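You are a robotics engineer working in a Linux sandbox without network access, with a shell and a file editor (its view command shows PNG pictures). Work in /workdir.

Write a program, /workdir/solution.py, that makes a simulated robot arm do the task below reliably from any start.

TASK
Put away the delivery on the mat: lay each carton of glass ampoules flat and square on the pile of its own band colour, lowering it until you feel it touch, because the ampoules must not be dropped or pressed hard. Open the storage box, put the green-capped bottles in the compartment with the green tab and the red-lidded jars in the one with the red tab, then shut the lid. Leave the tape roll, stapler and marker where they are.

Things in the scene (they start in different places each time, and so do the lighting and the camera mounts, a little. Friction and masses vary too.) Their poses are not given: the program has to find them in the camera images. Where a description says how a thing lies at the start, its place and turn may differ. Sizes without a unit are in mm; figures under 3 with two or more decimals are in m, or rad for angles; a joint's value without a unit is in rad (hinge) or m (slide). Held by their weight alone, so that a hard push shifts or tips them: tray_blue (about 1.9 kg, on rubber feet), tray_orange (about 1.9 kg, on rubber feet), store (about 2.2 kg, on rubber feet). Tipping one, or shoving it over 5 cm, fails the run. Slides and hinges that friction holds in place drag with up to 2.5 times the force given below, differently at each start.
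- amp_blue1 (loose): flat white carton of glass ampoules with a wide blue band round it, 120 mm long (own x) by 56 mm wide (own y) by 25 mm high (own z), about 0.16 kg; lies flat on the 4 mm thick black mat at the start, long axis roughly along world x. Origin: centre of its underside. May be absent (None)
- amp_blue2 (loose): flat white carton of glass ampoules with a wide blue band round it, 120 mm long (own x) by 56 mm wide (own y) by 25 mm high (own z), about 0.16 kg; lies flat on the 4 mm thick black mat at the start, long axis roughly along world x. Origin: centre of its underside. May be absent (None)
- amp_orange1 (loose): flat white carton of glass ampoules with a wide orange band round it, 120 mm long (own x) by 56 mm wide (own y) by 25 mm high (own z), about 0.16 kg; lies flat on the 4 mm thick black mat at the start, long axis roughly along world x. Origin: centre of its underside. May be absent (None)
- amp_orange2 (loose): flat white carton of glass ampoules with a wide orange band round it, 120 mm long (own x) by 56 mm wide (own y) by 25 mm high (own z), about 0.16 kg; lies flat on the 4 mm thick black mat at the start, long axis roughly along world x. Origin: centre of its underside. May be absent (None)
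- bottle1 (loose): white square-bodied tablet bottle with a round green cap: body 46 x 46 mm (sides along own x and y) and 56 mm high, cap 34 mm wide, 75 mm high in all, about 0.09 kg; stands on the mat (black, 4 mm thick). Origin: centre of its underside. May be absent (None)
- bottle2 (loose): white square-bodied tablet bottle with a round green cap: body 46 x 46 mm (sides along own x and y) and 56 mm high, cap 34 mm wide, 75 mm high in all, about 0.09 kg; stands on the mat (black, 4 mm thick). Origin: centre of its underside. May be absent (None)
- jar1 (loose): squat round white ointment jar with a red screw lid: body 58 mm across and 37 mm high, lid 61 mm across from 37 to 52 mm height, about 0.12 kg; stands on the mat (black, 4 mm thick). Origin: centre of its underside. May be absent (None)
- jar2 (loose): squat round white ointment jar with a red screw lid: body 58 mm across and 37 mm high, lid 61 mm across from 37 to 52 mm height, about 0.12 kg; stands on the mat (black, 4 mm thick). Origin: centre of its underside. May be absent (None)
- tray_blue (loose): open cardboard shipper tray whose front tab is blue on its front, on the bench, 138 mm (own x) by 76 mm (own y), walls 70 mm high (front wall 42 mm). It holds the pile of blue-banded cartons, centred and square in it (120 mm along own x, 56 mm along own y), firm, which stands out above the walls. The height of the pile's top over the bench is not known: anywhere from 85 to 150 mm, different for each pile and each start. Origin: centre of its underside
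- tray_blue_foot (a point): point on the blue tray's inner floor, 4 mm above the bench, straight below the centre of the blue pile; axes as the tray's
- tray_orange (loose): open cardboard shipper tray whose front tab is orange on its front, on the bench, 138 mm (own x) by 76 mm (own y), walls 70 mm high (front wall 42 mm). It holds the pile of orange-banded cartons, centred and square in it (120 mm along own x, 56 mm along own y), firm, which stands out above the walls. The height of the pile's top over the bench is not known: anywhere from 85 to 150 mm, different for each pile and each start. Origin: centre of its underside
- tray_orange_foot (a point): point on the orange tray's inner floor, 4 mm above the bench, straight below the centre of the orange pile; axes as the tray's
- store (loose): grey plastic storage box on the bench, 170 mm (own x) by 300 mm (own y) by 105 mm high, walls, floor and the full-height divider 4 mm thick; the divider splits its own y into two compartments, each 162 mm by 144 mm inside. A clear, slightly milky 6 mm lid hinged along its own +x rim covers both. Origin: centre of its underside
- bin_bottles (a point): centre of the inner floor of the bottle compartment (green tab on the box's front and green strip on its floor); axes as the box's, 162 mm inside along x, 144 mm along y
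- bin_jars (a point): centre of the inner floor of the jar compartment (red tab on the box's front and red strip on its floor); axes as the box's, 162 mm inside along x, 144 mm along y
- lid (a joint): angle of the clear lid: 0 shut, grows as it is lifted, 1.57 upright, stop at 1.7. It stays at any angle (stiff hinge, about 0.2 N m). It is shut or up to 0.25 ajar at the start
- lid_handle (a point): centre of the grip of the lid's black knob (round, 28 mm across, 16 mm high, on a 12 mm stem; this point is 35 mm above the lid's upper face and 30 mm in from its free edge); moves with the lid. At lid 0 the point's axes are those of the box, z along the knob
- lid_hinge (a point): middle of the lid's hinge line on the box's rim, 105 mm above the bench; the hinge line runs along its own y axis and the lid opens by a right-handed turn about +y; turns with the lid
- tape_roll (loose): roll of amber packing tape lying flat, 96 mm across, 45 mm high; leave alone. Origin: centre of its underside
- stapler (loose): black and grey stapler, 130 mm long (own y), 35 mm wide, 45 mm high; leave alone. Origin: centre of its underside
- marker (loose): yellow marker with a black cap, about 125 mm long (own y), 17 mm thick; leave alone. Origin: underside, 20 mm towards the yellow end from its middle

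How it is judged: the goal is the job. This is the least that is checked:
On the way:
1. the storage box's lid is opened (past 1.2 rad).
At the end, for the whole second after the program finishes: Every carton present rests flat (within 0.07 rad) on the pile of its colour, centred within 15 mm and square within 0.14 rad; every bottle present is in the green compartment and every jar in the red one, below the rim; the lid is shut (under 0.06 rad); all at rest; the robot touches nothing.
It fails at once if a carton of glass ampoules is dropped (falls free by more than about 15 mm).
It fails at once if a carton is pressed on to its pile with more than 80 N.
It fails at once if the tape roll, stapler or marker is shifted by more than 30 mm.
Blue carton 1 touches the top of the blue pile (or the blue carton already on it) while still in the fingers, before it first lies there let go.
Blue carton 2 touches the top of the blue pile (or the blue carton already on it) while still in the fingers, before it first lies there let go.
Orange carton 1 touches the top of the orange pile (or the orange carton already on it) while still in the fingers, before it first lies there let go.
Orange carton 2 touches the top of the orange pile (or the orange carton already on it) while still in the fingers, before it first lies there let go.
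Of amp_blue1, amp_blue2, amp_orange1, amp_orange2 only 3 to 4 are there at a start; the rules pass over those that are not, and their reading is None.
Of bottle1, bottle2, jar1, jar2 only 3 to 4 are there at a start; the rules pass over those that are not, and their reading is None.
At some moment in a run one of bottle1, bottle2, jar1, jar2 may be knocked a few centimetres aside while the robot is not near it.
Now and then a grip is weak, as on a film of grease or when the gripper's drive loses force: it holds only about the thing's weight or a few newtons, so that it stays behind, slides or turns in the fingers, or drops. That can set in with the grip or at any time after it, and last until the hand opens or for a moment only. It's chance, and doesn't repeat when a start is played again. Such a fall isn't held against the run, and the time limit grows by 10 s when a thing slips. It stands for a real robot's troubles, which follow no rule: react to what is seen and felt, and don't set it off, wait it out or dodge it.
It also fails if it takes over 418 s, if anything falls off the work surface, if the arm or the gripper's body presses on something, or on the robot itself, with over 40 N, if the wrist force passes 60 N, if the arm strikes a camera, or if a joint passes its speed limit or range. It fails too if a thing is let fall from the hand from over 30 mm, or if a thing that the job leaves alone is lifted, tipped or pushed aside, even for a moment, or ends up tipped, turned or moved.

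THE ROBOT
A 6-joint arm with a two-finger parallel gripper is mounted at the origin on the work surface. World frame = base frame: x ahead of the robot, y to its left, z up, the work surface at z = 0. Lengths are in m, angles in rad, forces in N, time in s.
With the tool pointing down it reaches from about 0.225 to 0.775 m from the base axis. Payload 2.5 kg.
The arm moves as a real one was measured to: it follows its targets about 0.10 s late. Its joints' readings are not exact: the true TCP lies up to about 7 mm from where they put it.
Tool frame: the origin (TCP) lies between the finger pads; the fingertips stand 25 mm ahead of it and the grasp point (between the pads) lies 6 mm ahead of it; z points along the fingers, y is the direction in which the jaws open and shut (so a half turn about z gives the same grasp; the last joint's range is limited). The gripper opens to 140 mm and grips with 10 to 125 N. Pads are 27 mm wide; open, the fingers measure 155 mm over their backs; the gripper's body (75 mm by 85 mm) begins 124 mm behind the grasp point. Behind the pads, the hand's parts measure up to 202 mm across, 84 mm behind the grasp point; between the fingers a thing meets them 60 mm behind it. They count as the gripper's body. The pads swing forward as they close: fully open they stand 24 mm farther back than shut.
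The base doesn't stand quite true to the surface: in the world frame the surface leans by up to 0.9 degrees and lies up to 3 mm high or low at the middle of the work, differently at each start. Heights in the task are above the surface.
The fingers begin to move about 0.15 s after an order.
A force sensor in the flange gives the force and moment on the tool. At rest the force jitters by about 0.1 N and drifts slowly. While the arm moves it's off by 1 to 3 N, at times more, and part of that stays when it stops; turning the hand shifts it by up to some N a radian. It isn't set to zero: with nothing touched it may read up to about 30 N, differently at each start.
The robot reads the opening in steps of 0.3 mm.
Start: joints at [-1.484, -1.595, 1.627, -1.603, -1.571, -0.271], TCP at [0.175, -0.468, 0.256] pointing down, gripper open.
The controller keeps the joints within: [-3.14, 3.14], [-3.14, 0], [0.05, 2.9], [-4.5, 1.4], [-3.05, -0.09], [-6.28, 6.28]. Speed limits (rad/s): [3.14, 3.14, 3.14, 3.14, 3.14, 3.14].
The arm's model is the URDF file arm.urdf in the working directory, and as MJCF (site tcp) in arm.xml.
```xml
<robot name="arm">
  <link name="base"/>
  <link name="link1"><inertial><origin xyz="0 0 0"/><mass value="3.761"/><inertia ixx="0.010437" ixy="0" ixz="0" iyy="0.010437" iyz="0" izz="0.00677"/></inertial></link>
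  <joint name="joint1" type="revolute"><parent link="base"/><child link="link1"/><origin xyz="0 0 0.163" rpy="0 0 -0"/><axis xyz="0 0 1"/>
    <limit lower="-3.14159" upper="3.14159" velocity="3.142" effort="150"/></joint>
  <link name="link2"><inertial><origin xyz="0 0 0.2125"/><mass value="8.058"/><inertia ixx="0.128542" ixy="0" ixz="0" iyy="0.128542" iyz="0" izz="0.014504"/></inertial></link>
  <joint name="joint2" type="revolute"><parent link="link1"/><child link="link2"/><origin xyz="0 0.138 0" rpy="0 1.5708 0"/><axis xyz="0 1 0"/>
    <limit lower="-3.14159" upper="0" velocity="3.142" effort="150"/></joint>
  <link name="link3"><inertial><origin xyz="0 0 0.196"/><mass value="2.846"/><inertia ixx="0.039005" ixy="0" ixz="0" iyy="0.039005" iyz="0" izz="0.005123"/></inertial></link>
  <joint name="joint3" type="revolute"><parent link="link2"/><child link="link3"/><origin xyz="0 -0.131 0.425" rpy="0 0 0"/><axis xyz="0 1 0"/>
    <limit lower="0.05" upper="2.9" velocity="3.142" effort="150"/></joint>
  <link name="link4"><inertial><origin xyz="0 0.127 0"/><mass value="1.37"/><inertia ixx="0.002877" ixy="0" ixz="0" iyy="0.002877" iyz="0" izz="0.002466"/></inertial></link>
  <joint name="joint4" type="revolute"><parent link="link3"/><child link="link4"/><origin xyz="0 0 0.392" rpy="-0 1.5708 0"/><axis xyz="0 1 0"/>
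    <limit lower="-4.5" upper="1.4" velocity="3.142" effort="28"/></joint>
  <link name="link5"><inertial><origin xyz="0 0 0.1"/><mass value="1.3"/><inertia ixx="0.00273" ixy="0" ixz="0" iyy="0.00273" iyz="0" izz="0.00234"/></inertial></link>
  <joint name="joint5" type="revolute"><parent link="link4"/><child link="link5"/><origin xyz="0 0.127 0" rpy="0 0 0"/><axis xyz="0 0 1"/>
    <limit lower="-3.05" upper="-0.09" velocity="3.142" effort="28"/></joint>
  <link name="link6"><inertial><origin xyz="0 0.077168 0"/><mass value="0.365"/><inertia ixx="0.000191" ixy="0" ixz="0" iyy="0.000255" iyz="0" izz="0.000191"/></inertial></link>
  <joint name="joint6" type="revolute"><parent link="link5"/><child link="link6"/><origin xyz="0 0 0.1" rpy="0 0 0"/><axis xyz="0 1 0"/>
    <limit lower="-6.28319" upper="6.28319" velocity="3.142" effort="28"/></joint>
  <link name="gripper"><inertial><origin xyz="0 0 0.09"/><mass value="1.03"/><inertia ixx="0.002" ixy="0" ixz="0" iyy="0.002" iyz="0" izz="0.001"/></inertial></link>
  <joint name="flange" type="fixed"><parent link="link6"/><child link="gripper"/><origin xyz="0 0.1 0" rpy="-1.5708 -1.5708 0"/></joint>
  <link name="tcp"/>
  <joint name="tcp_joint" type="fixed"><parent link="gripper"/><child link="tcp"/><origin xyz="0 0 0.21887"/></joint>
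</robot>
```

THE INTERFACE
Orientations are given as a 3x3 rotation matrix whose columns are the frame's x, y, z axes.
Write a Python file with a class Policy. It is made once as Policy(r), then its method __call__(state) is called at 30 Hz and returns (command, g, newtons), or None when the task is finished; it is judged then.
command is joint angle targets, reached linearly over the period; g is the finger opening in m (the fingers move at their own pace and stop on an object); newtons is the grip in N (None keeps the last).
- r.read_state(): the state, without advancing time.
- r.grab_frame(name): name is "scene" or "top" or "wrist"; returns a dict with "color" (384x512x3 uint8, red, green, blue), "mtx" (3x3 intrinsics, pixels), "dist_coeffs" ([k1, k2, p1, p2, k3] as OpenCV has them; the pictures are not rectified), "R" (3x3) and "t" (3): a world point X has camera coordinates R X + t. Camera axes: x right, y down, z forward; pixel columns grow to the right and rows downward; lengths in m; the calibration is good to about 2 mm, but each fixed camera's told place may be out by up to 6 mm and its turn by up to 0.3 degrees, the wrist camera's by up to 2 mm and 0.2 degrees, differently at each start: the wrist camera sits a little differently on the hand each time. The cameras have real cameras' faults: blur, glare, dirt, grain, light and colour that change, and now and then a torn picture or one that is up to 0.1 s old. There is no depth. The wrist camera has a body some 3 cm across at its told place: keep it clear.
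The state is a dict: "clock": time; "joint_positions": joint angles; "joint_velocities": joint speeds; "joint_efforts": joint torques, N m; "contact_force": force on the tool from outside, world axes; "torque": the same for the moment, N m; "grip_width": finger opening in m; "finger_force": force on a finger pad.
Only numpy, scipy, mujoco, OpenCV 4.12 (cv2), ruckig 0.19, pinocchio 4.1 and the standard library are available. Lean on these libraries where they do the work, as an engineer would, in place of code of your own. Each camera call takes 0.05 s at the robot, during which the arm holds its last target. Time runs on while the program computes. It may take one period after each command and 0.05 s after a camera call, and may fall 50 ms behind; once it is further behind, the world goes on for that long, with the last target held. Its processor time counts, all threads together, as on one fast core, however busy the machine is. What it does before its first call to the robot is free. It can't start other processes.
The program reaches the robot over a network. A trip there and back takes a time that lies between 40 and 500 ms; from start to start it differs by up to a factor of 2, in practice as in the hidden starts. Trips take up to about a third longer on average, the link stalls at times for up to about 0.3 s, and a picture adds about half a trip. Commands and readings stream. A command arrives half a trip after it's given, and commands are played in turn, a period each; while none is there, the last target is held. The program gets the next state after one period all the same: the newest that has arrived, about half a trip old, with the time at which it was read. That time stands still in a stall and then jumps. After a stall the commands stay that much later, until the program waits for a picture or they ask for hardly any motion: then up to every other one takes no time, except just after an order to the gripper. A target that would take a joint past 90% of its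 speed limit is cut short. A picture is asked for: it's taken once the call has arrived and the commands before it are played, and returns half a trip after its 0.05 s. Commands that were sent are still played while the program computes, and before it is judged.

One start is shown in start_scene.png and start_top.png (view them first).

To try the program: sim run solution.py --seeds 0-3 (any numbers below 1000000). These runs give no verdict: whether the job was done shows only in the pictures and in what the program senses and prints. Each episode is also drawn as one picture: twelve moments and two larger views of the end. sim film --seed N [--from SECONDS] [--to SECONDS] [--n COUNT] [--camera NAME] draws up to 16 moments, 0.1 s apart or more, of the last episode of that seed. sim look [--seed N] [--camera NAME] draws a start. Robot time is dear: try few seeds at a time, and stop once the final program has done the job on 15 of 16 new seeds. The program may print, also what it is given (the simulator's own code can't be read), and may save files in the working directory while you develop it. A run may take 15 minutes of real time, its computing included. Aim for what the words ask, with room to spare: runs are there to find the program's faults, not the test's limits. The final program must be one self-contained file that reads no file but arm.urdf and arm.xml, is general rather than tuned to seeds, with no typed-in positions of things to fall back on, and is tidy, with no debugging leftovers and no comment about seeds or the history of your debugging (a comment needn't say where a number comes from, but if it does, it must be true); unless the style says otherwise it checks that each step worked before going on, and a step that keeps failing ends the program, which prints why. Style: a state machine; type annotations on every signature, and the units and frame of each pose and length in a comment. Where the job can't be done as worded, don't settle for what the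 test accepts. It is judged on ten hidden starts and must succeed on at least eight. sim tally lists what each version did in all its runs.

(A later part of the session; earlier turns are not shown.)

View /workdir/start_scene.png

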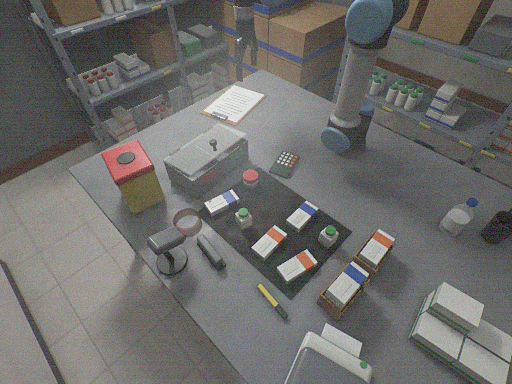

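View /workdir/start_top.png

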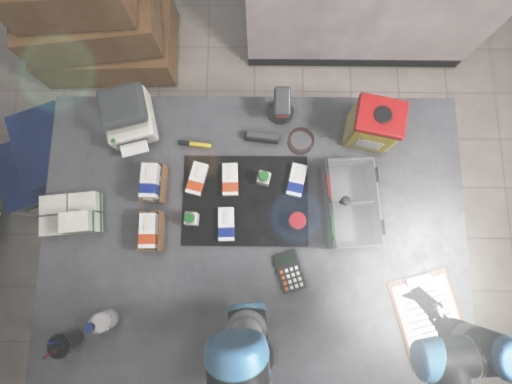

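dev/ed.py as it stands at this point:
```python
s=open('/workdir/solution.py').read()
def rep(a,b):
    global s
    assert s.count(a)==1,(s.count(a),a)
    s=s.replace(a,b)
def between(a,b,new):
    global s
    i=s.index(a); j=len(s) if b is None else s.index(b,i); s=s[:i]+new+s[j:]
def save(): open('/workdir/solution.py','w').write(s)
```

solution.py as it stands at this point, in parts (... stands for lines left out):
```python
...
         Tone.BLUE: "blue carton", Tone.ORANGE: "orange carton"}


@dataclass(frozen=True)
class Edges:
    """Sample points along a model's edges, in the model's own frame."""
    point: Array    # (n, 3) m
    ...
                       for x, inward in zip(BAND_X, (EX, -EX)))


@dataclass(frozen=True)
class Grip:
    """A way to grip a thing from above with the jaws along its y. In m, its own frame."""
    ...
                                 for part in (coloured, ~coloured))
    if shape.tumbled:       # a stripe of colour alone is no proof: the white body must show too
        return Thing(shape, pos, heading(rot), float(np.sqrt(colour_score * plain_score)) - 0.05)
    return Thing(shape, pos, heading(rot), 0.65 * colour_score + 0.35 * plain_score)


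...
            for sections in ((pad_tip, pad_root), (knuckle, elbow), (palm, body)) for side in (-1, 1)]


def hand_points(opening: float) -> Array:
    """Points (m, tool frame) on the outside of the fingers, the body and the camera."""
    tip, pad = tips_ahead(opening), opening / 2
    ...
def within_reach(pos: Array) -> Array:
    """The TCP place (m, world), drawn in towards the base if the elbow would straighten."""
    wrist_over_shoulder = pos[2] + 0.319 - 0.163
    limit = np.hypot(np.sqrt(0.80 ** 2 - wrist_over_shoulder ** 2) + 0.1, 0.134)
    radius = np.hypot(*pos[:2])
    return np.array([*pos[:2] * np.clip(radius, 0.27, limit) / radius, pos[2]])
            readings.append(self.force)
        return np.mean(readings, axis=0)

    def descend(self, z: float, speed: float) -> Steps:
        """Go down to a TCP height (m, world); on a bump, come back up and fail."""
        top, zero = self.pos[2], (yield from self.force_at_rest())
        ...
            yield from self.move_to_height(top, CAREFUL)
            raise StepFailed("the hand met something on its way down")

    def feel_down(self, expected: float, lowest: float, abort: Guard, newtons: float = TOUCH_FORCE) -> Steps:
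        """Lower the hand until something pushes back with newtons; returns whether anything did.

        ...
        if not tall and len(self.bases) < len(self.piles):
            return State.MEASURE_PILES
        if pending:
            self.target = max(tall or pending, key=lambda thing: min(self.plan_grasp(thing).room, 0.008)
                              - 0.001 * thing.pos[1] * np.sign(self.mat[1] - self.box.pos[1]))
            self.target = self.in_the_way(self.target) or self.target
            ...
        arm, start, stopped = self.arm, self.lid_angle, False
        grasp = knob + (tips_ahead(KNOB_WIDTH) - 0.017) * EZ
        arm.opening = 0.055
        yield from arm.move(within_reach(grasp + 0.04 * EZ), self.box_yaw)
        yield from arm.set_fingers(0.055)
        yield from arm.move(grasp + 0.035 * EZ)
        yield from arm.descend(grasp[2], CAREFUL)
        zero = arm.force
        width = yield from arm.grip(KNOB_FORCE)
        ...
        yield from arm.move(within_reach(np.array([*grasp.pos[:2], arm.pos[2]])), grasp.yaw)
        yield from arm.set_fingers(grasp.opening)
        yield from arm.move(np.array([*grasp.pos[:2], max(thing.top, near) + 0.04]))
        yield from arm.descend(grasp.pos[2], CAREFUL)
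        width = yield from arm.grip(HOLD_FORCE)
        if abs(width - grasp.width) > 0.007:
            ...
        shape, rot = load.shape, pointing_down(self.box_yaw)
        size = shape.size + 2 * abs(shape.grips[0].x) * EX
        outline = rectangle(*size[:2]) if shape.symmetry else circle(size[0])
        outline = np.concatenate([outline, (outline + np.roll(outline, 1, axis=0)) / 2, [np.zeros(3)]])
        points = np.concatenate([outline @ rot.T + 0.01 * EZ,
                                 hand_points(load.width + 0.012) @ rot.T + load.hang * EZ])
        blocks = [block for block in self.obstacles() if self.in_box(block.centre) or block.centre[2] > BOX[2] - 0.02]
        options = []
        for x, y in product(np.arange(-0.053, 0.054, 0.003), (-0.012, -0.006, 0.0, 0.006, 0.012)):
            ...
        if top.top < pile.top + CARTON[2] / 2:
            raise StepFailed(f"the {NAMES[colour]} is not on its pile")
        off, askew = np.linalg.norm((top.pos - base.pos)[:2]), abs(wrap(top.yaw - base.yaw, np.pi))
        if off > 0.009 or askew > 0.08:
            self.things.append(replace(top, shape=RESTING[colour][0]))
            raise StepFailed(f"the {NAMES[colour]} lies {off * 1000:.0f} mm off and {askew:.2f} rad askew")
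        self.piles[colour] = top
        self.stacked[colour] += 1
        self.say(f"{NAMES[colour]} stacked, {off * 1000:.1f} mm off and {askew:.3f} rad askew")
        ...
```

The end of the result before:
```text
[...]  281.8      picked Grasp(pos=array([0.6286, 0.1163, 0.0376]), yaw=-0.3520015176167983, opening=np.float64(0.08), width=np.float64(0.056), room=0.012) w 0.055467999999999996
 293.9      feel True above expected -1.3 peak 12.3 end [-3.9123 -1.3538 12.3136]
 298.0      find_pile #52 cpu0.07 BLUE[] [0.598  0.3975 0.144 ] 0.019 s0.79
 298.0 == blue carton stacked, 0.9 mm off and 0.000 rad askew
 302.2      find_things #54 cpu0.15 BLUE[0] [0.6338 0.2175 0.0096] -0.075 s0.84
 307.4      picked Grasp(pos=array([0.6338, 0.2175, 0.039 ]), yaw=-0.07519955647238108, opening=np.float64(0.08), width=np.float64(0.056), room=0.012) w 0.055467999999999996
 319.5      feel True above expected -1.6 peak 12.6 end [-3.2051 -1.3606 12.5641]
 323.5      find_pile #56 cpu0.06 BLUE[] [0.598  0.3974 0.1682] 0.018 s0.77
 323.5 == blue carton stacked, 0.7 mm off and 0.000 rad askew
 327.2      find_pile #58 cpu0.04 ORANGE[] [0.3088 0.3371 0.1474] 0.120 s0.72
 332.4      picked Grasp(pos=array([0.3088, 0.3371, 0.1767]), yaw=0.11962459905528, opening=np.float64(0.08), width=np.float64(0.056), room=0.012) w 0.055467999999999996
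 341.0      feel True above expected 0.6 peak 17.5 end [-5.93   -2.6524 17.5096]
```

```bash
cd /workdir; cat > dev/e10.py <<'E'
from ed import *
between("def hand_points","@dataclass(frozen=True)\nclass Block",'''def perimeter(corners: Array) -> Array:
    """Points (m) round a polygon, too close together for one of the box's walls to slip between."""
    return np.concatenate([np.linspace(a, b, int(np.linalg.norm(b - a) / WALL) + 1, endpoint=False)
                           for a, b in zip(corners, np.roll(corners, -1, axis=0))])


def hand_points(opening: float) -> Array:
    """Points (m, tool frame) on the outside of the fingers, the body and the camera."""
    tip, pad = tips_ahead(opening), opening / 2
    # A finger's cross-sections: distance behind its tip, size in x, size in y from the pad's face.
    sections = [(0.0, 0.027, 0.0075), (0.048, 0.027, 0.009), (0.060, 0.027, 0.018),
                (0.072, 0.038, 0.031), (0.110, 0.038, max(0.031, 0.06 - pad))]
    parts = [rectangle(across, out) + [0, side * (pad + out / 2), tip - back]
             for back, across, out in sections for side in (-1, 1)]
    parts += [rectangle(0.075, 0.085) - 0.118 * EZ, rectangle(0.04, 0.04) + CAMERA + 0.02 * EZ]
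    return np.concatenate([perimeter(part) for part in parts])


''')
rep("""        outline = np.concatenate([outline, (outline + np.roll(outline, 1, axis=0)) / 2, [np.zeros(3)]])
        points = np.concatenate([outline @ rot.T + 0.01 * EZ,""","""        points = np.concatenate([perimeter(outline) @ rot.T, np.zeros((1, 3)),""")
rep("blocks = [block for block in self.obstacles() if self.in_box(block.centre) or block.centre[2] > BOX[2] - 0.02]","blocks = [block for block in self.obstacles() if block.plan_distance(self.box.pos) < BOX[1] / 2]")
rep("""    return Thing(shape, pos, heading(rot), 0.65 * colour_score + 0.35 * plain_score)""",
"""    if not shape.symmetry:  # from above, a jar's lid hides its body
        plain_score = max(plain_score, 0.6 * colour_score)
    return Thing(shape, pos, heading(rot), 0.65 * colour_score + 0.35 * plain_score)""")
rep("np.sqrt(0.80 ** 2","np.sqrt(0.81 ** 2")
between("    def descend(","    def feel_down",'''    def descend(self, pos: Array) -> Steps:
        """Go down to a TCP place (m, world), slowly at the last; on a bump, come back up and fail."""
        start, zero = self.pos, (yield from self.force_at_rest())

        def bumped() -> bool:
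            return np.linalg.norm(self.force - zero) > BUMP_FORCE

        nearly = pos + (start - pos) * min(0.02 / (start[2] - pos[2]), 1)
        if ((yield from self.move(nearly, None, CAREFUL, bumped))
                and (yield from self.move(pos, None, 0.03, bumped))):
            yield from self.settle()
            if not bumped():
                return
        yield from self.move(start, None, CAREFUL)
        raise StepFailed("the hand met something on its way down")

''')
rep("""        yield from arm.move(within_reach(grasp + 0.04 * EZ), self.box_yaw)
        yield from arm.set_fingers(0.055)
        yield from arm.move(grasp + 0.035 * EZ)
        yield from arm.descend(grasp[2], CAREFUL)
""","""        yield from arm.move(within_reach(grasp + 0.04 * EZ), self.box_yaw)
        yield from arm.set_fingers(0.055)
        yield from arm.descend(grasp)
""")
rep("arm.descend(grasp.pos[2], CAREFUL)","arm.descend(grasp.pos)")
rep("""            self.target = max(tall or pending, key""","""            askew = [thing for thing in pending if self.on_pile(thing.pos)]
            self.target = max(tall or askew or pending, key""")
rep("""        if off > 0.009 or askew > 0.08:
            self.things.append(replace(top, shape=RESTING[colour][0]))
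            raise StepFailed(f"the {NAMES[colour]} lies {off * 1000:.0f} mm off and {askew:.2f} rad askew")
""","""        if off > 0.009 or askew > 0.08 or not self.target.score:
            self.things.append(replace(top, shape=RESTING[colour][0]))
            raise StepFailed(f"the {NAMES[colour]} is to be laid again "
                             f"({off * 1000:.0f} mm off, {askew:.2f} rad askew)")
""")
save()
E
cd dev; python e10.py; cd ..; sed -n '/^# The state machine/,$p' solution.py | head -330
```

```bash
cd /workdir; sed -n '/^# The state machine/,$p' solution.py | tail -n +331; awk 'length>110' solution.py | wc -l; wc -l solution.py
```

```text
# The state machine
# --------------------------------------------------------------------------------------

SWEEP_HEIGHT = 0.34     # m, world: TCP height for surveys; clears the open lid
LOOK_HEIGHT = 0.14      # m: TCP over the underside of a thing that is looked at closely
BOX_HEIGHT = 0.26       # m: TCP over the bench for looking at the box
HEADROOM = 0.028        # m: between a load and whatever it passes over or is lowered to
LID_UP = 1.63           # rad
LID_CLEAR = 1.55        # rad, from which the lid is out of the hand's way
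SLOT_X = 0.038          # m, box frame: the two places in a compartment, fore and aft
HOLD_FORCE = 12.0       # N, so that a load slides in the pads before it is pressed hard
KNOB_FORCE = 12.0       # N, light enough for the knob to pivot between the pads
MAX_TRIES = 4           # failures in a row of one step


class State(Enum):
    SURVEY = auto()
    CHOOSE = auto()
    OPEN_LID = auto()
    SHUT_LID = auto()
    MEASURE_PILES = auto()
    PICK = auto()
    STORE = auto()
    STACK = auto()
    CHECK_BIN = auto()
    CHECK_PILE = auto()
    SEARCH = auto()
    DONE = auto()


@dataclass(frozen=True)
class Grasp:
    pos: Array      # m, world: the TCP
    yaw: float      # rad
    opening: float  # m, on the way in
    width: float    # m, expected once the fingers have closed
    room: float     # m, the least clearance round the fingers


@dataclass(frozen=True)
class Load:
    """What the hand holds."""
    shape: Shape
    width: float    # m, the opening at the grip
    hang: float     # m, how far its underside is below the TCP
    doubt: float = 0.0  # m, by how much less than that it may hang


class Policy:
    """Surveys the bench, fills the box, shuts it, stacks the cartons and checks the mat."""

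    def __init__(self, r: Any) -> None:
        self.arm = Arm(r)
        self.mat = np.zeros(3)                      # m, world: centre of its upper face
        self.slope = np.zeros(3)                    # of the bench, along world x and y
        self.fixed_views: list[View] = []           # from the fixed cameras, at the start
        self.box: Thing | None = None
        self.lid_angle = 0.0                        # rad
        self.bases: dict[Tone, Thing] = {}          # each pile's top carton at the start
        self.piles: dict[Tone, Thing] = {}          # each pile's top carton now
        self.things: list[Thing] = []               # known, and not in the hand or on a pile
        self.clutter: Clutter | None = None         # what lies round the mat, to be left alone
        self.delivered: Counter[Tone] = Counter()
        self.stacked: Counter[Tone] = Counter()
        self.target: Thing | None = None
        self.load: Load | None = None
        self.failures: Counter[State] = Counter()   # in a row, of each state
        self.fruitless_searches = 0
        self.mat_checked = False
        self.steps = self.run()

    def __call__(self, state: dict[str, Any]) -> tuple[Array, float, float] | None:
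        self.arm.state = state
        try:
            next(self.steps)
        except StopIteration:
            return None
        return self.arm.joints, self.arm.opening, self.arm.grip_force

    def say(self, text: str) -> None:
        print(f"{self.arm.state['clock']:6.1f} s  {text}")

    def run(self) -> Steps:
        """Run each state's handler, which returns the next state or raises StepFailed."""
        handlers = {State.SURVEY: self.survey, State.CHOOSE: self.choose, State.OPEN_LID: self.open_lid,
                    State.SHUT_LID: self.shut_lid, State.PICK: self.pick, State.STORE: self.store,
                    State.STACK: self.stack, State.SEARCH: self.search,
                    State.MEASURE_PILES: self.measure_piles, State.CHECK_BIN: self.check_bin,
                    State.CHECK_PILE: self.check_pile}
        state, failures = State.SURVEY, self.failures
        while state is not State.DONE:
            try:
                following = yield from handlers[state]()
                failures[state] = 0
            except Dropped:
                following = self.after_drop()
            except StepFailed as reason:
                failures[state] += 1
                self.say(f"{state.name} failed: {reason}")
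                if failures[state] >= MAX_TRIES:
                    self.say(f"stopping: {state.name} failed {MAX_TRIES} times in a row")
                    return
                following = state if state is State.SURVEY or self.load else State.CHOOSE
            state = following

    def after_drop(self) -> State:
        """Where to look first for the target, which now stands for where the load was lost."""
        colour, pos = self.target.shape.colour, self.target.pos
        if self.is_stored(self.target):
            return State.CHECK_BIN
        if colour in CARTON_COLOURS and np.linalg.norm((pos - self.piles[colour].pos)[:2]) < 0.06:
            return State.CHECK_PILE
        self.things.append(self.target)
        return State.PICK

    # ---- What is known -----------------------------------------------------------------

    def mat_level(self, pos: Array) -> float:
        """Height (m, world) of the plane of the mat's upper face at a place (m, world)."""
        return float(self.mat[2] + self.slope @ (pos - self.mat))

    def ground(self, pos: Array) -> float:
        """Height (m, world) of the mat, the box's floor or the bench at a place (m, world)."""
        if self.in_box(pos):
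            return float(self.box.pos[2] + WALL + self.slope @ (pos - self.box.pos))
        return self.mat_level(pos) - (0.0 if self.off_mat(pos) < 0.01 else MAT[2])

    def off_mat(self, points: Array) -> Array:
        """How far (m) world points are beyond the mat's edge, negative over the mat."""
        return Block(self.mat, 0.0, MAT).plan_distance(points)

    def in_box(self, pos: Array) -> bool:
        return self.box is not None and bool((np.abs(self.box.local(pos)[:2]) < BOX[:2] / 2).all())

    def on_pile(self, pos: Array) -> bool:
        return any(block.plan_distance(pos) < 0 for block in self.pile_blocks())

    def bin_y(self, colour: Tone) -> float:
        """Centre (m, box frame y) of the compartment for a colour."""
        return BIN_Y * np.sign(self.box.shape.spot[1]) * (1 if colour is Tone.RED else -1)

    def is_stored(self, thing: Thing) -> bool:
        colour = thing.shape.colour
        return (colour in CONTAINER_COLOURS and self.in_box(thing.pos)
                and self.box.local(thing.pos)[1] * self.bin_y(colour) > 0)

    def stored(self, colour: Tone) -> int:
        return sum(thing.shape.colour is colour and self.is_stored(thing) for thing in self.things)

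    def missing(self) -> Counter[Tone]:
        """Things of the delivery whose whereabouts are not known."""
        return self.delivered - self.stacked - Counter(thing.shape.colour for thing in self.things)

    def note(self, seen: Sequence[Thing]) -> None:
        """Take in sightings; each replaces the nearest known thing of its colour, if one is near."""
        seen = [thing for thing in seen if not self.on_pile(thing.pos)]
        pairs = sorted(((np.linalg.norm(new.pos - old.pos), new, old) for new, old in product(seen, self.things)
                        if new.shape.colour is old.shape.colour), key=lambda pair: pair[0])
        unpaired = list(seen)
        for distance, new, old in pairs:
            if distance < (0.03 if self.missing()[new.shape.colour] or self.in_box(new.pos) else 0.09) \
                    and new in unpaired and old in self.things:
                unpaired.remove(new)
                self.things[self.things.index(old)] = new
        self.things += unpaired

    def pile_blocks(self) -> list[Block]:
        return [Block(pile.at(CARTON[2] * EZ), pile.yaw, TRAY) for pile in self.piles.values()]

    def obstacles(self, but: Thing | None = None, lid: bool = True) -> list[Block]:
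        """All that is known to stand on the bench, but for one thing, and with or without the lid."""
        blocks = [block_of(thing) for thing in self.things if thing is not but] + self.pile_blocks()
        if self.box is not None:
            blocks += wall_blocks(self.box) + (lid_blocks(self.box, self.lid_angle) if lid else [])
        return blocks

    @property
    def box_yaw(self) -> float:
        """The hand's yaw (rad) at the box: jaws along the hinge, camera away from the lid."""
        return wrap(self.box.yaw + np.pi)

    # ---- Shared motions ------------------------------------------------------------------

    def travel(self, pos: Array, yaw: float) -> Steps:
        """Take the empty hand to a pose (m, rad, world): straight, or over what is in the way."""
        arm, pos = self.arm, within_reach(pos)
        hand, blocks = hand_points(OPEN), self.obstacles()
        swept = np.array([hand @ pointing_down(angle).T for angle in np.linspace(arm.yaw, yaw, 40)])
        for height in np.arange(min(arm.pos[2], pos[2]), SWEEP_HEIGHT + 0.02, 0.02):
            start, end = (within_reach(np.array([*p[:2], max(p[2], height)])) for p in (arm.pos, pos))
            if clearance(swept + np.linspace(start, end, 40)[:, None], blocks) > 0.018:
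                break
        else:
            start, end = (within_reach(np.array([*p[:2], SWEEP_HEIGHT])) for p in (arm.pos, pos))
        yield from arm.move(start)
        arm.opening = OPEN
        yield from arm.move(end, yaw)
        yield from arm.move(pos)

    def look_from(self, pos: Array, yaw: float) -> Steps:
        """Return the View with the TCP at a pose (m, rad, world)."""
        yield from self.travel(pos, yaw)
        yield from self.arm.set_fingers(OPEN)
        return (yield from self.arm.picture())

    def look_over(self, point: Array, height: float, yaw: float, aside: Sequence[float] = (0, 0)) -> Steps:
        """Return the View with the camera over a point (m, world), moved aside (m, world x, y).

        The TCP is at height (m, world) or, if things stand near, above them.
        """
        pos = np.array([*(point - pointing_down(yaw) @ CAMERA)[:2] + aside, height])
        pos[2] = max(height, skyline(pos, pos, 0.11, self.obstacles()) + 0.045)
        return (yield from self.look_from(pos, yaw))

    def sweep(self, stations: Iterable[Sequence[float]]) -> Steps:
        """Return Views from high over stations (m, world x and y from the mat's centre)."""
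        views = []
        for station in stations:
            views.append((yield from self.look_over(self.mat, SWEEP_HEIGHT, 0.0, station)))
        return views

    # ---- States: surveying and choosing ----------------------------------------------------

    def survey(self) -> Steps:
        """Find the mat, the delivery on it, and the box and the piles to either side of it."""
        if not self.fixed_views:
            fixed = [View(self.arm.robot.grab_frame(name)) for name in ("top", "scene")]
            mat = find_mat(fixed[0])
            if mat is None:
                raise StepFailed("no mat in sight")
            self.mat, self.fixed_views = mat, fixed
        stations = np.array([(-0.13, 0.34), (0.03, 0.32), (0.03, 0.08), (-0.09, -0.06), (0.02, -0.16), (-0.08, -0.34)])
        views = yield from self.sweep(stations + self.failures[State.SURVEY] * np.array([-0.015, 0.04]))
        mat, fixed = self.mat, self.fixed_views
        self.things = self.find_delivery(views)
        self.fit_bench(views)
        sides = [(mat + side * (MAT[1] / 2 + 0.16) * EY - 0.07 * EX, (0.27, 0.14)) for side in (-1, 1)]
        tops = np.arange(PILE_TOPS[0] - 0.01, PILE_TOPS[1] + 0.015, 0.008)
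        for colour in CARTON_COLOURS:
            pile = find_pile(colour, views + fixed, sides, tops)
            if pile is None:
                raise StepFailed(f"no pile of {NAMES[colour]}s in sight")
            self.piles[colour] = pile
        box = find_box(views + fixed, sides)
        if box is None:
            raise StepFailed("no storage box in sight")
        level = (box.pos[2] + self.mat_level(box.pos) - MAT[2]) / 2     # two estimates, about as good
        self.box = replace(box, pos=np.array([*box.pos[:2], level]))
        self.map_clutter(views + fixed[:1])
        self.lid_angle = 0.25
        self.delivered = Counter(thing.shape.colour for thing in self.things)
        self.say("on the mat: " + ", ".join(f"{n} {NAMES[colour]}" for colour, n in self.delivered.items()))
        return State.CHOOSE

    def find_delivery(self, views: Sequence[View]) -> list[Thing]:
        """What stands on the mat, and bottles and jars that have been knocked off it."""
        return distinct(find_things(CARTON_COLOURS, views, self.mat, MAT / 2, self.ground)
                        + find_things(CONTAINER_COLOURS, views, self.mat, MAT / 2 + 0.08, self.ground))

    def fit_bench(self, views: Sequence[View]) -> None:
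        """Fit the mat's plane to the heights at which the things on it are seen."""
        things = [fit(thing.shape, thing.pos, thing.yaw, views, 0.01) for thing in self.things]
        if len(things) < 3:
            raise StepFailed("hardly anything on the mat")
        places = np.array([thing.pos for thing in things])
        design = np.c_[np.ones(len(places)), (places - self.mat)[:, :2]]
        plane = optimize.least_squares(
            lambda p: np.r_[(design @ p - places[:, 2]) / 0.0015, p[1:] / 0.015],
            [np.median(places[:, 2]), 0, 0], loss="cauchy", x_scale=0.01).x
        self.mat, self.slope = np.array([*self.mat[:2], plane[0]]), np.array([*plane[1:], 0])
        self.mat[:2] = refine(MAT_EDGES, np.eye(3), self.mat, views, (0.02, 0.02, 0.001, 1e-4, 1e-4, 0.01))[1][:2]

    def map_clutter(self, views: Sequence[View]) -> None:
        """Map the tape roll, the stapler, the marker and whatever else lies round the mat."""
        half = MAT[:2] / 2 + 0.16
        grid = plan_grid(self.mat, half, GRID)
        cells = find_clutter(views, grid) & (self.off_mat(grid) > 0.012)
        for thing in self.things:
            cells &= block_of(thing).plan_distance(grid) > 0.015
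        cells = ndimage.binary_closing(cells, np.ones((9, 9)))
        bench = grid[::2, ::2][self.off_mat(grid[::2, ::2]) > 0.03] - MAT[2] * EZ
        for ring in find_rings(self.fixed_views[0], views, bench):     # too thin to show as clutter
            cells |= np.linalg.norm((grid - ring)[..., :2], axis=-1) < TAPE_WIDTH / 2
        distances = ndimage.distance_transform_edt(~cells) - ndimage.distance_transform_edt(cells)
        self.clutter = Clutter(self.mat + (CLUTTER_HEIGHT - MAT[2]) * EZ, 0.0, 2 * half, distances=GRID * distances)

    def choose(self) -> Steps:
        """Decide what to do next. The tall things go first, out of the fingers' way."""
        yield
        pending = [thing for thing in self.things if not self.is_stored(thing)]
        tall = [thing for thing in pending if thing.shape.colour in CONTAINER_COLOURS]
        needs_box = tall or any(self.in_box(thing.pos) for thing in pending)
        if self.missing() and self.fruitless_searches < 2:
            return State.SEARCH
        if needs_box and self.lid_angle < LID_CLEAR:
            return State.OPEN_LID
        if not needs_box and self.lid_angle > 0:
            return State.SHUT_LID
        if not tall and len(self.bases) < len(self.piles):
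            return State.MEASURE_PILES
        if pending:
            askew = [thing for thing in pending if self.on_pile(thing.pos)]
            self.target = max(tall or askew or pending, key=lambda thing: min(self.plan_grasp(thing).room, 0.008)
                              - 0.001 * thing.pos[1] * np.sign(self.mat[1] - self.box.pos[1]))
            self.target = self.in_the_way(self.target) or self.target
            return State.PICK
        if not self.mat_checked:
            return State.SEARCH
        lost = ", ".join(NAMES[colour] for colour in self.missing())
        self.say(f"stopping: could not find: {lost}" if lost else "everything is put away")
        return State.DONE

    def in_the_way(self, thing: Thing) -> Thing | None:
        """A stored thing that has come to lie so that this one has no room beside it."""
        shape, grip = thing.shape, thing.shape.grips[0]
        others = [other for other in self.things if other.shape.colour is shape.colour and self.is_stored(other)]
        if others and self.plan_slot(Load(shape, grip.width, grip.tips + tips_ahead(grip.width)))[1] < 0.002:
            return others[0]
        return None

    def search(self) -> Steps:
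        """Look over the whole bench for lost things or, at the end, over the mat for leftovers."""
        lost = list(self.missing())
        if lost and self.fruitless_searches < 2:
            stations = [(-0.12, -0.34), (0.0, -0.3), (0.04, -0.1), (-0.1, 0.0), (0.04, 0.14), (0.03, 0.34),
                        (-0.13, 0.3)]
            views = yield from self.sweep(stations if self.arm.pos[1] < self.mat[1] else stations[::-1])
            self.note(self.find_lost(lost, views, self.mat - 0.05 * EX, (0.28, 0.52)))
            self.fruitless_searches = self.fruitless_searches + 1 if self.missing() else 0
        else:
```

```text
            views = yield from self.sweep([(0.02, 0.12), (-0.06, 0.0), (0.02, -0.12)])
            self.note([thing for thing in self.find_delivery(views) if not self.in_box(thing.pos)])
            self.mat_checked = True
        return State.CHOOSE

    def find_lost(self, colours: Sequence[Tone], views: Sequence[View], centre: Array,
                  half: Sequence[float]) -> list[Thing]:
        """Things, however they lie, on the ground or on a carton, around centre (m, world)."""
        cartons = [block_of(thing) for thing in self.things
                   if thing.shape.colour in CARTON_COLOURS and thing is not self.target]
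        found = find_things(colours, views, centre, half, self.ground, tumbled=True)
        raised = find_things(colours, views, centre, half, lambda pos: self.ground(pos) + CARTON[2], tumbled=True)
        return distinct(found + [thing for thing in raised
                                 if thing.pos[2] > self.ground(thing.pos) + 0.018
                                 and any(block.plan_distance(thing.pos) < 0.005 for block in cartons)])

    # ---- States: the lid -------------------------------------------------------------------

    def refit_box(self, views: Sequence[View]) -> None:
        box = fit(self.box.shape, self.box.pos, self.box.yaw, views, 0.0002)
        if np.linalg.norm(box.pos - self.box.pos) < 0.025:
            self.box = box

    def locate_knob(self, views: list[View]) -> Steps:
        """Look at the knob from close by, update the lid's angle, and return the knob's place."""
        knob = knob_pose(self.box, self.lid_angle)[1]
        height = knob[2] + 0.075
        for ahead in (-0.06, 0.0):
            pos = np.array([*knob[:2], height]) + turn(EZ, self.box_yaw) @ EX * ahead * (self.lid_angle < 1 or -1)
            views.append((yield from self.look_from(pos, self.box_yaw)))
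        found = find_knob(self.box, views[-3:])
        if found is None:
            raise StepFailed("the lid's knob is not in sight")
        self.lid_angle, knob = found
        return knob

    def swing_lid(self, knob: Array, goal: float, to_stop: bool) -> Steps:
        """Grip the knob (m, world) and lead it round the hinge to the angle goal (rad).

        With to_stop it then feels its way on down; returns whether the rim stopped it.
        """
        arm, start, stopped = self.arm, self.lid_angle, False
        grasp = knob + (tips_ahead(KNOB_WIDTH) - 0.017) * EZ
        arm.opening = 0.055
        yield from arm.move(within_reach(grasp + 0.04 * EZ), self.box_yaw)
        yield from arm.set_fingers(0.055)
        yield from arm.descend(grasp)
        zero = arm.force
        width = yield from arm.grip(KNOB_FORCE)

        def in_trouble() -> bool:
            return abs(arm.width - KNOB_WIDTH) > 0.007 or arm.width < width - 0.005 or np.linalg.norm(arm.force - zero) > 30

        offset = grasp - knob_pose(self.box, start)[1]
        for share in progress(abs(goal - start) * np.linalg.norm(KNOB), 0.06):
            if in_trouble():
                break
            self.lid_angle = start + share * (goal - start)
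            yield from arm.step(knob_pose(self.box, self.lid_angle)[1] + offset, arm.yaw)
        if to_stop and not in_trouble():
            shut = knob_pose(self.box, 0.0)[1][2] + offset[2]
            stopped = yield from arm.feel_down(shut, shut - 0.012, in_trouble, 2 * TOUCH_FORCE)
        yield from arm.settle()
        yield from arm.set_fingers(0.055)
        yield from arm.move(within_reach(arm.pos + 0.06 * EZ), None, 0.15)
        return stopped

    def open_lid(self) -> Steps:
        views = []
        if self.lid_angle < 0.5:
            for x in (-0.06, 0.10):
                views.append((yield from self.look_from(self.box.at([x, 0, BOX_HEIGHT]), self.box_yaw)))
            self.refit_box(views)
        knob = yield from self.locate_knob(views)
        yield from self.swing_lid(knob, LID_UP, to_stop=False)
        yield from self.locate_knob([])
        if self.lid_angle < LID_CLEAR:
            raise StepFailed(f"the lid stands at only {self.lid_angle:.2f} rad")
        self.say(f"lid open at {self.lid_angle:.2f} rad")
        self.refit_box([(yield from self.look_from(self.box.at([0.025, 0, BOX_HEIGHT]), self.box_yaw))])
        return State.CHOOSE

    def shut_lid(self) -> Steps:
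        knob = yield from self.locate_knob([])
        stopped = yield from self.swing_lid(knob, min(0.06, self.lid_angle), to_stop=True)
        yield from self.locate_knob([])
        if self.lid_angle > (0.07 if stopped else 0.015):
            raise StepFailed(f"the lid is still {self.lid_angle:.2f} rad ajar")
        self.lid_angle = 0.0
        self.say("lid shut")
        return State.CHOOSE

    # ---- States: picking -------------------------------------------------------------------

    def plan_grasp(self, thing: Thing) -> Grasp:
        """The roomiest grasp, with the fingers over the mat and little turning where possible."""
        shape, blocks = thing.shape, self.obstacles(but=thing)
        blocks = [block for block in blocks if block.plan_distance(thing.pos) < 0.15]
        if self.on_pile(thing.pos):
            blocks = [block for block in blocks if block.plan_distance(thing.pos) > 0]
        usual = self.box_yaw / 2 if shape.colour in CONTAINER_COLOURS else 0.0
        step = min(shape.symmetry, np.pi) or np.pi / 12
        yaws = [wrap(thing.yaw + k * step - usual) + usual for k in range(round(2 * np.pi / step))]
        options = []
        for (rank, grip), yaw, spare in product(enumerate(shape.grips), yaws, (0.024, 0.018, 0.012)):
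            pos = thing.at([grip.x, 0, grip.tips + tips_ahead(grip.width)])
            points = hand_points(grip.width + spare) @ pointing_down(yaw).T + pos
            free = clearance(points, blocks)
            stray = self.off_mat(points[points[:, 2] < thing.pos[2] + 0.055]).max(initial=0.0)
            grasp = Grasp(pos, yaw, grip.width + spare, grip.width, min(free, spare / 2))
            options.append((grasp.room + 0.1 * min(free, 0.025) + 0.5 * min(clearance(points, [self.clutter]), 0.02)
                            - 0.1 * stray - 0.004 * rank - 0.001 * abs(yaw - usual), grasp))
        return max(options, key=lambda option: option[0])[1]

    def locate_target(self) -> Steps:
        """Look at the target and its neighbours from close by, and return it as it now lies."""
        old, yaw = self.target, self.plan_grasp(self.target).yaw
        colour, height = old.shape.colour, old.pos[2] + old.shape.size[2] / 2 + LOOK_HEIGHT
        if self.off_mat(old.pos) > 0:
            height = max(height, 0.23)      # clear of whatever else stands on the bench
        if self.on_pile(old.pos):
            self.things.remove(old)
            top = yield from self.look_at_pile(colour, -0.005, 0.035)
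            if top.top < self.piles[colour].top + CARTON[2] / 2:
                raise StepFailed(f"the {NAMES[colour]} has left its pile")
            self.things.append(replace(top, shape=old.shape))
            return self.things[-1]
        views = [(yield from self.look_over(old.pos, height, yaw)),
                 (yield from self.look_over(old.pos, height, yaw, (pointing_down(yaw) @ CAMERA)[:2]))]
        seen = find_things(COLOURS, views, old.pos, (0.15, 0.15), self.ground)
        if not any(t.shape.colour is colour and np.linalg.norm(t.pos - old.pos) < 0.1 and t.score > 0.55
                   and old.score > 0 for t in seen):
            for side in (-1, 1):
                views.append((yield from self.look_over(old.pos, max(height, BOX_HEIGHT), 0.0, (0.0, 0.13 * side))))
            seen = distinct(seen + self.find_lost([colour], views, old.pos, (0.18, 0.18)))
        self.things.remove(old)
        self.note(seen)
        candidates = [t for t in seen if t.shape.colour is colour and t in self.things
                      and self.is_stored(t) == self.is_stored(old)]
        nearest = min(candidates, key=lambda t: np.linalg.norm(t.pos - old.pos), default=None)
        if nearest is None or np.linalg.norm(nearest.pos - old.pos) > 0.03:
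            raise StepFailed(f"the {NAMES[colour]} has moved")
        return nearest

    def pick(self) -> Steps:
        arm = self.arm
        thing = yield from self.locate_target()
        grasp, colour = self.plan_grasp(thing), thing.shape.colour
        if grasp.room < 0:
            raise StepFailed(f"no room for the fingers round the {NAMES[colour]}")
        near = skyline(grasp.pos, grasp.pos, 0.06, [*self.obstacles(lid=False), self.clutter])
        arm.opening = grasp.opening
        yield from arm.move(within_reach(np.array([*grasp.pos[:2], arm.pos[2]])), grasp.yaw)
        yield from arm.set_fingers(grasp.opening)
        yield from arm.move(np.array([*grasp.pos[:2], max(thing.top, near) + 0.04]))
        yield from arm.descend(grasp.pos)
        width = yield from arm.grip(HOLD_FORCE)
        if abs(width - grasp.width) > 0.007:
            yield from self.let_go(grasp.opening)
            raise StepFailed(f"the fingers closed to {width * 1000:.0f} mm on the {NAMES[colour]}")
        self.things.remove(thing)
        self.delivered[colour] = max(self.delivered[colour], self.stacked[colour] + self.stored(colour) + 1)
        # Heights are taken the same way as that of the destination, so that their errors cancel.
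        underside = thing.pos[2]
        if colour in CONTAINER_COLOURS and underside < self.ground(thing.pos) + 0.015:
            underside = self.ground(thing.pos)
        self.target, self.load = thing, Load(thing.shape, width, grasp.pos[2] - underside)
        return State.STACK if colour in CARTON_COLOURS else State.STORE

    def let_go(self, opening: float) -> Steps:
        """Open the fingers (m) and lift them straight out from among whatever is near."""
        arm = self.arm
        yield from arm.set_fingers(opening)
        self.load = None
        clear = max(skyline(arm.pos, arm.pos, 0.08, [*self.obstacles(lid=False), self.clutter]) + 0.045,
                    arm.pos[2] + 0.05)
        yield from arm.move(np.array([*arm.pos[:2], clear]), None, 0.2)

    # ---- States: carrying and setting down -------------------------------------------------

    def grip_changed(self) -> bool:
        return self.arm.width < self.load.width - 0.005

    def check_grip(self) -> Steps:
        """After a slip, allow for a load that hangs lower, or fail if it has gone."""
        arm, load = self.arm, self.load
        if not self.grip_changed():
            return
        where = arm.measured_pos
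        yield from arm.wait(0.8)
        if arm.width > 0.015:
            self.say(f"the {NAMES[load.shape.colour]} slid in the fingers")
            hang = load.shape.size[2] + tips_ahead(arm.width)
            self.load = Load(load.shape, arm.width, hang, load.doubt + hang - load.hang)
            return
        self.target = Thing(load.shape, np.array([*where[:2], self.ground(where)]), arm.yaw, 0.0)
        self.say(f"the {NAMES[load.shape.colour]} slipped out of the fingers")
        yield from self.let_go(0.03)
        raise Dropped

    def carry(self, point: Array, yaw: float) -> Steps:
        """Take the load, as low as is safe, to above a point (m, world), ending at yaw (rad)."""
        arm = self.arm
        while True:
            blocks = [*self.obstacles(lid=self.lid_angle < LID_CLEAR), self.clutter]
            radius = max(np.linalg.norm(self.load.shape.size[:2]) / 2, 0.05) + 0.02
            below = max(skyline(arm.pos, point, radius, blocks), self.ground(arm.pos), self.ground(point))
            height = max(below + HEADROOM + self.load.hang, arm.pos[2])
            if ((yield from arm.move_to_height(height, 0.15, self.grip_changed))
                    and (yield from arm.move(np.array([*point[:2], height]), yaw, CARRY, self.grip_changed))):
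                return
            yield from self.check_grip()

    def set_down(self, level: float) -> Steps:
        """Lower the load until it is felt to rest on a surface near level (m, world)."""
        arm = self.arm
        top, zero = arm.pos[2], (yield from arm.force_at_rest())

        def bumped() -> bool:
            return np.linalg.norm(arm.force - zero) > BUMP_FORCE

        while True:
            yield from self.check_grip()
            rest = level + self.load.hang
            yield from arm.move_to_height(min(rest + HEADROOM - 0.005, arm.pos[2]), CAREFUL,
                                          lambda: bumped() or self.grip_changed())
            if not bumped():
                yield from arm.settle()
            if bumped():
                yield from arm.move_to_height(top, CAREFUL)
                raise StepFailed("the load met something on its way down")
            if (yield from arm.feel_down(rest, rest - self.load.doubt - 0.012, self.grip_changed)):
                return
            if not self.grip_changed():
                yield from arm.move_to_height(top, CAREFUL)
                raise StepFailed("felt nothing under the load")

    def plan_slot(self, load: Load) -> tuple[Array, float]:
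        """Where (m, world) in its compartment a load is to stand, and its clearance (m) there.

        The ends of the compartment are preferred, which leaves room for a second one.
        """
        shape, rot = load.shape, pointing_down(self.box_yaw)
        size = shape.size + 2 * abs(shape.grips[0].x) * EX
        outline = rectangle(*size[:2]) if shape.symmetry else circle(size[0])
        points = np.concatenate([perimeter(outline) @ rot.T, np.zeros((1, 3)),
                                 hand_points(load.width + 0.012) @ rot.T + load.hang * EZ])
        blocks = [block for block in self.obstacles() if block.plan_distance(self.box.pos) < BOX[1] / 2]
        options = []
        for x, y in product(np.arange(-0.053, 0.054, 0.003), (-0.012, -0.006, 0.0, 0.006, 0.012)):
            slot = self.box.at([x, self.bin_y(shape.colour) + y, WALL])
            room = clearance(points + slot, blocks)
            options.append((min(room, 0.008) + 0.1 * min(room, 0.02) + 0.05 * min(abs(x), SLOT_X) - 0.02 * abs(y),
                            slot, room))
        _, slot, room = max(options, key=lambda option: option[0])
        return np.array([*slot[:2], self.ground(slot)]), room

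    def store(self) -> Steps:
        """Stand the load in its compartment."""
        arm, shape = self.arm, self.load.shape
        slot, y = self.plan_slot(self.load)[0], self.bin_y(shape.colour)
        if not self.in_box(arm.pos):
            yield from self.carry(self.box.at([-BOX[0] / 2 - 0.08, y, 0]), self.box_yaw)
        yield from self.carry(slot, self.box_yaw)
        yield from self.set_down(slot[2])
        yield from self.let_go(arm.width + 0.012)
        self.target = Thing(shape, slot, self.box_yaw, 1.0)
        return State.CHECK_BIN

    def check_bin(self) -> Steps:
        """Look that the box holds one more of the target's kind, and in which compartment."""
        shape = self.target.shape
        colour, y = shape.colour, self.bin_y(shape.colour)
        known = [thing for thing in self.things if thing.shape.colour is colour and self.in_box(thing.pos)]
        views, set_down = [], self.target.score > 0
        for x, aside in ((0.025, 0.0), (-0.01, -0.07), (0.025, -0.14)):
            pos = self.box.at([x, y + aside * np.sign(y), BOX_HEIGHT])
            views.append((yield from self.look_from(pos, self.box_yaw)))
            seen = find_things([colour], views, self.box.pos, (0.16, 0.16), self.ground,
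                               tumbled=len(views) > 1 or shape.tumbled)
            seen = [thing for thing in seen if self.in_box(thing.pos)]
            if len(seen) > len(known):
                self.things = [thing for thing in self.things if thing not in known] + seen
                if not all(self.is_stored(thing) for thing in seen):
                    raise StepFailed(f"a {NAMES[colour]} is in the wrong compartment")
                self.say(f"{NAMES[colour]} stored")
                return State.CHOOSE
        if not set_down:
            raise StepFailed(f"the {NAMES[colour]} is not to be seen in the box")
        self.things.append(self.target)
        self.say(f"{NAMES[colour]} stored by feel; the pictures do not show it")
        return State.CHOOSE

    def look_at_pile(self, colour: Tone, low: float, high: float) -> Steps:
        """Return a pile's top carton, expected between low and high (m) above the known one."""
        pile, views = self.piles[colour], []
        tops = pile.top + np.arange(low, high + 0.001, 0.005)
        found = None
        for aside in ((0.045, 0.0), (-0.045, 0.0), (0.0, 0.1), (0.0, -0.1)):
            views.append((yield from self.look_over(pile.pos, pile.top + 0.10, 0.0, aside)))
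            if len(views) > 1:
                found = find_pile(colour, views, [(pile.pos, (0.07, 0.05))], tops)
                if found is not None and found.score > 0.55:
                    break
        if found is None:
            raise StepFailed(f"the pile of {NAMES[colour]}s is not in sight")
        return found

    def measure_piles(self) -> Steps:
        """Measure each pile from close by before anything is laid on it."""
        for colour in self.piles:
            if colour not in self.bases:
                self.bases[colour] = self.piles[colour] = yield from self.look_at_pile(colour, -0.03, 0.03)
        return State.CHOOSE

    def stack(self) -> Steps:
        """Lay the load on its pile."""
        arm, colour = self.arm, self.load.shape.colour
        base, pile = self.bases[colour], self.piles[colour]
        yaw = arm.yaw + wrap(base.yaw - arm.yaw, np.pi)
        if np.linalg.norm((arm.pos - base.pos)[:2]) > 0.06:
            side = np.sign(self.mat[1] - base.pos[1])
            edge = max(side * other.pos[1] for other in self.piles.values()) + 0.135
            yield from self.carry(np.array([base.pos[0], side * edge, 0]), yaw)
        yield from self.carry(base.pos, yaw)
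        yield from self.set_down(pile.top)
        yield from self.let_go(arm.width + 0.025)
        return State.CHECK_PILE

    def check_pile(self) -> Steps:
        """Look that the target's pile has grown by a carton that lies square on it."""
        colour = self.target.shape.colour
        base, pile = self.bases[colour], self.piles[colour]
        top = yield from self.look_at_pile(colour, -0.005, 0.035)
        if top.top < pile.top + CARTON[2] / 2:
            raise StepFailed(f"the {NAMES[colour]} is not on its pile")
        off, askew = np.linalg.norm((top.pos - base.pos)[:2]), abs(wrap(top.yaw - base.yaw, np.pi))
        if off > 0.009 or askew > 0.08 or not self.target.score:
            self.things.append(replace(top, shape=RESTING[colour][0]))
            raise StepFailed(f"the {NAMES[colour]} is to be laid again "
                             f"({off * 1000:.0f} mm off, {askew:.2f} rad askew)")
        self.piles[colour] = top
        self.stacked[colour] += 1
        self.say(f"{NAMES[colour]} stacked, {off * 1000:.1f} mm off and {askew:.3f} rad askew")
        return State.CHOOSE
16
1558 solution.py
```

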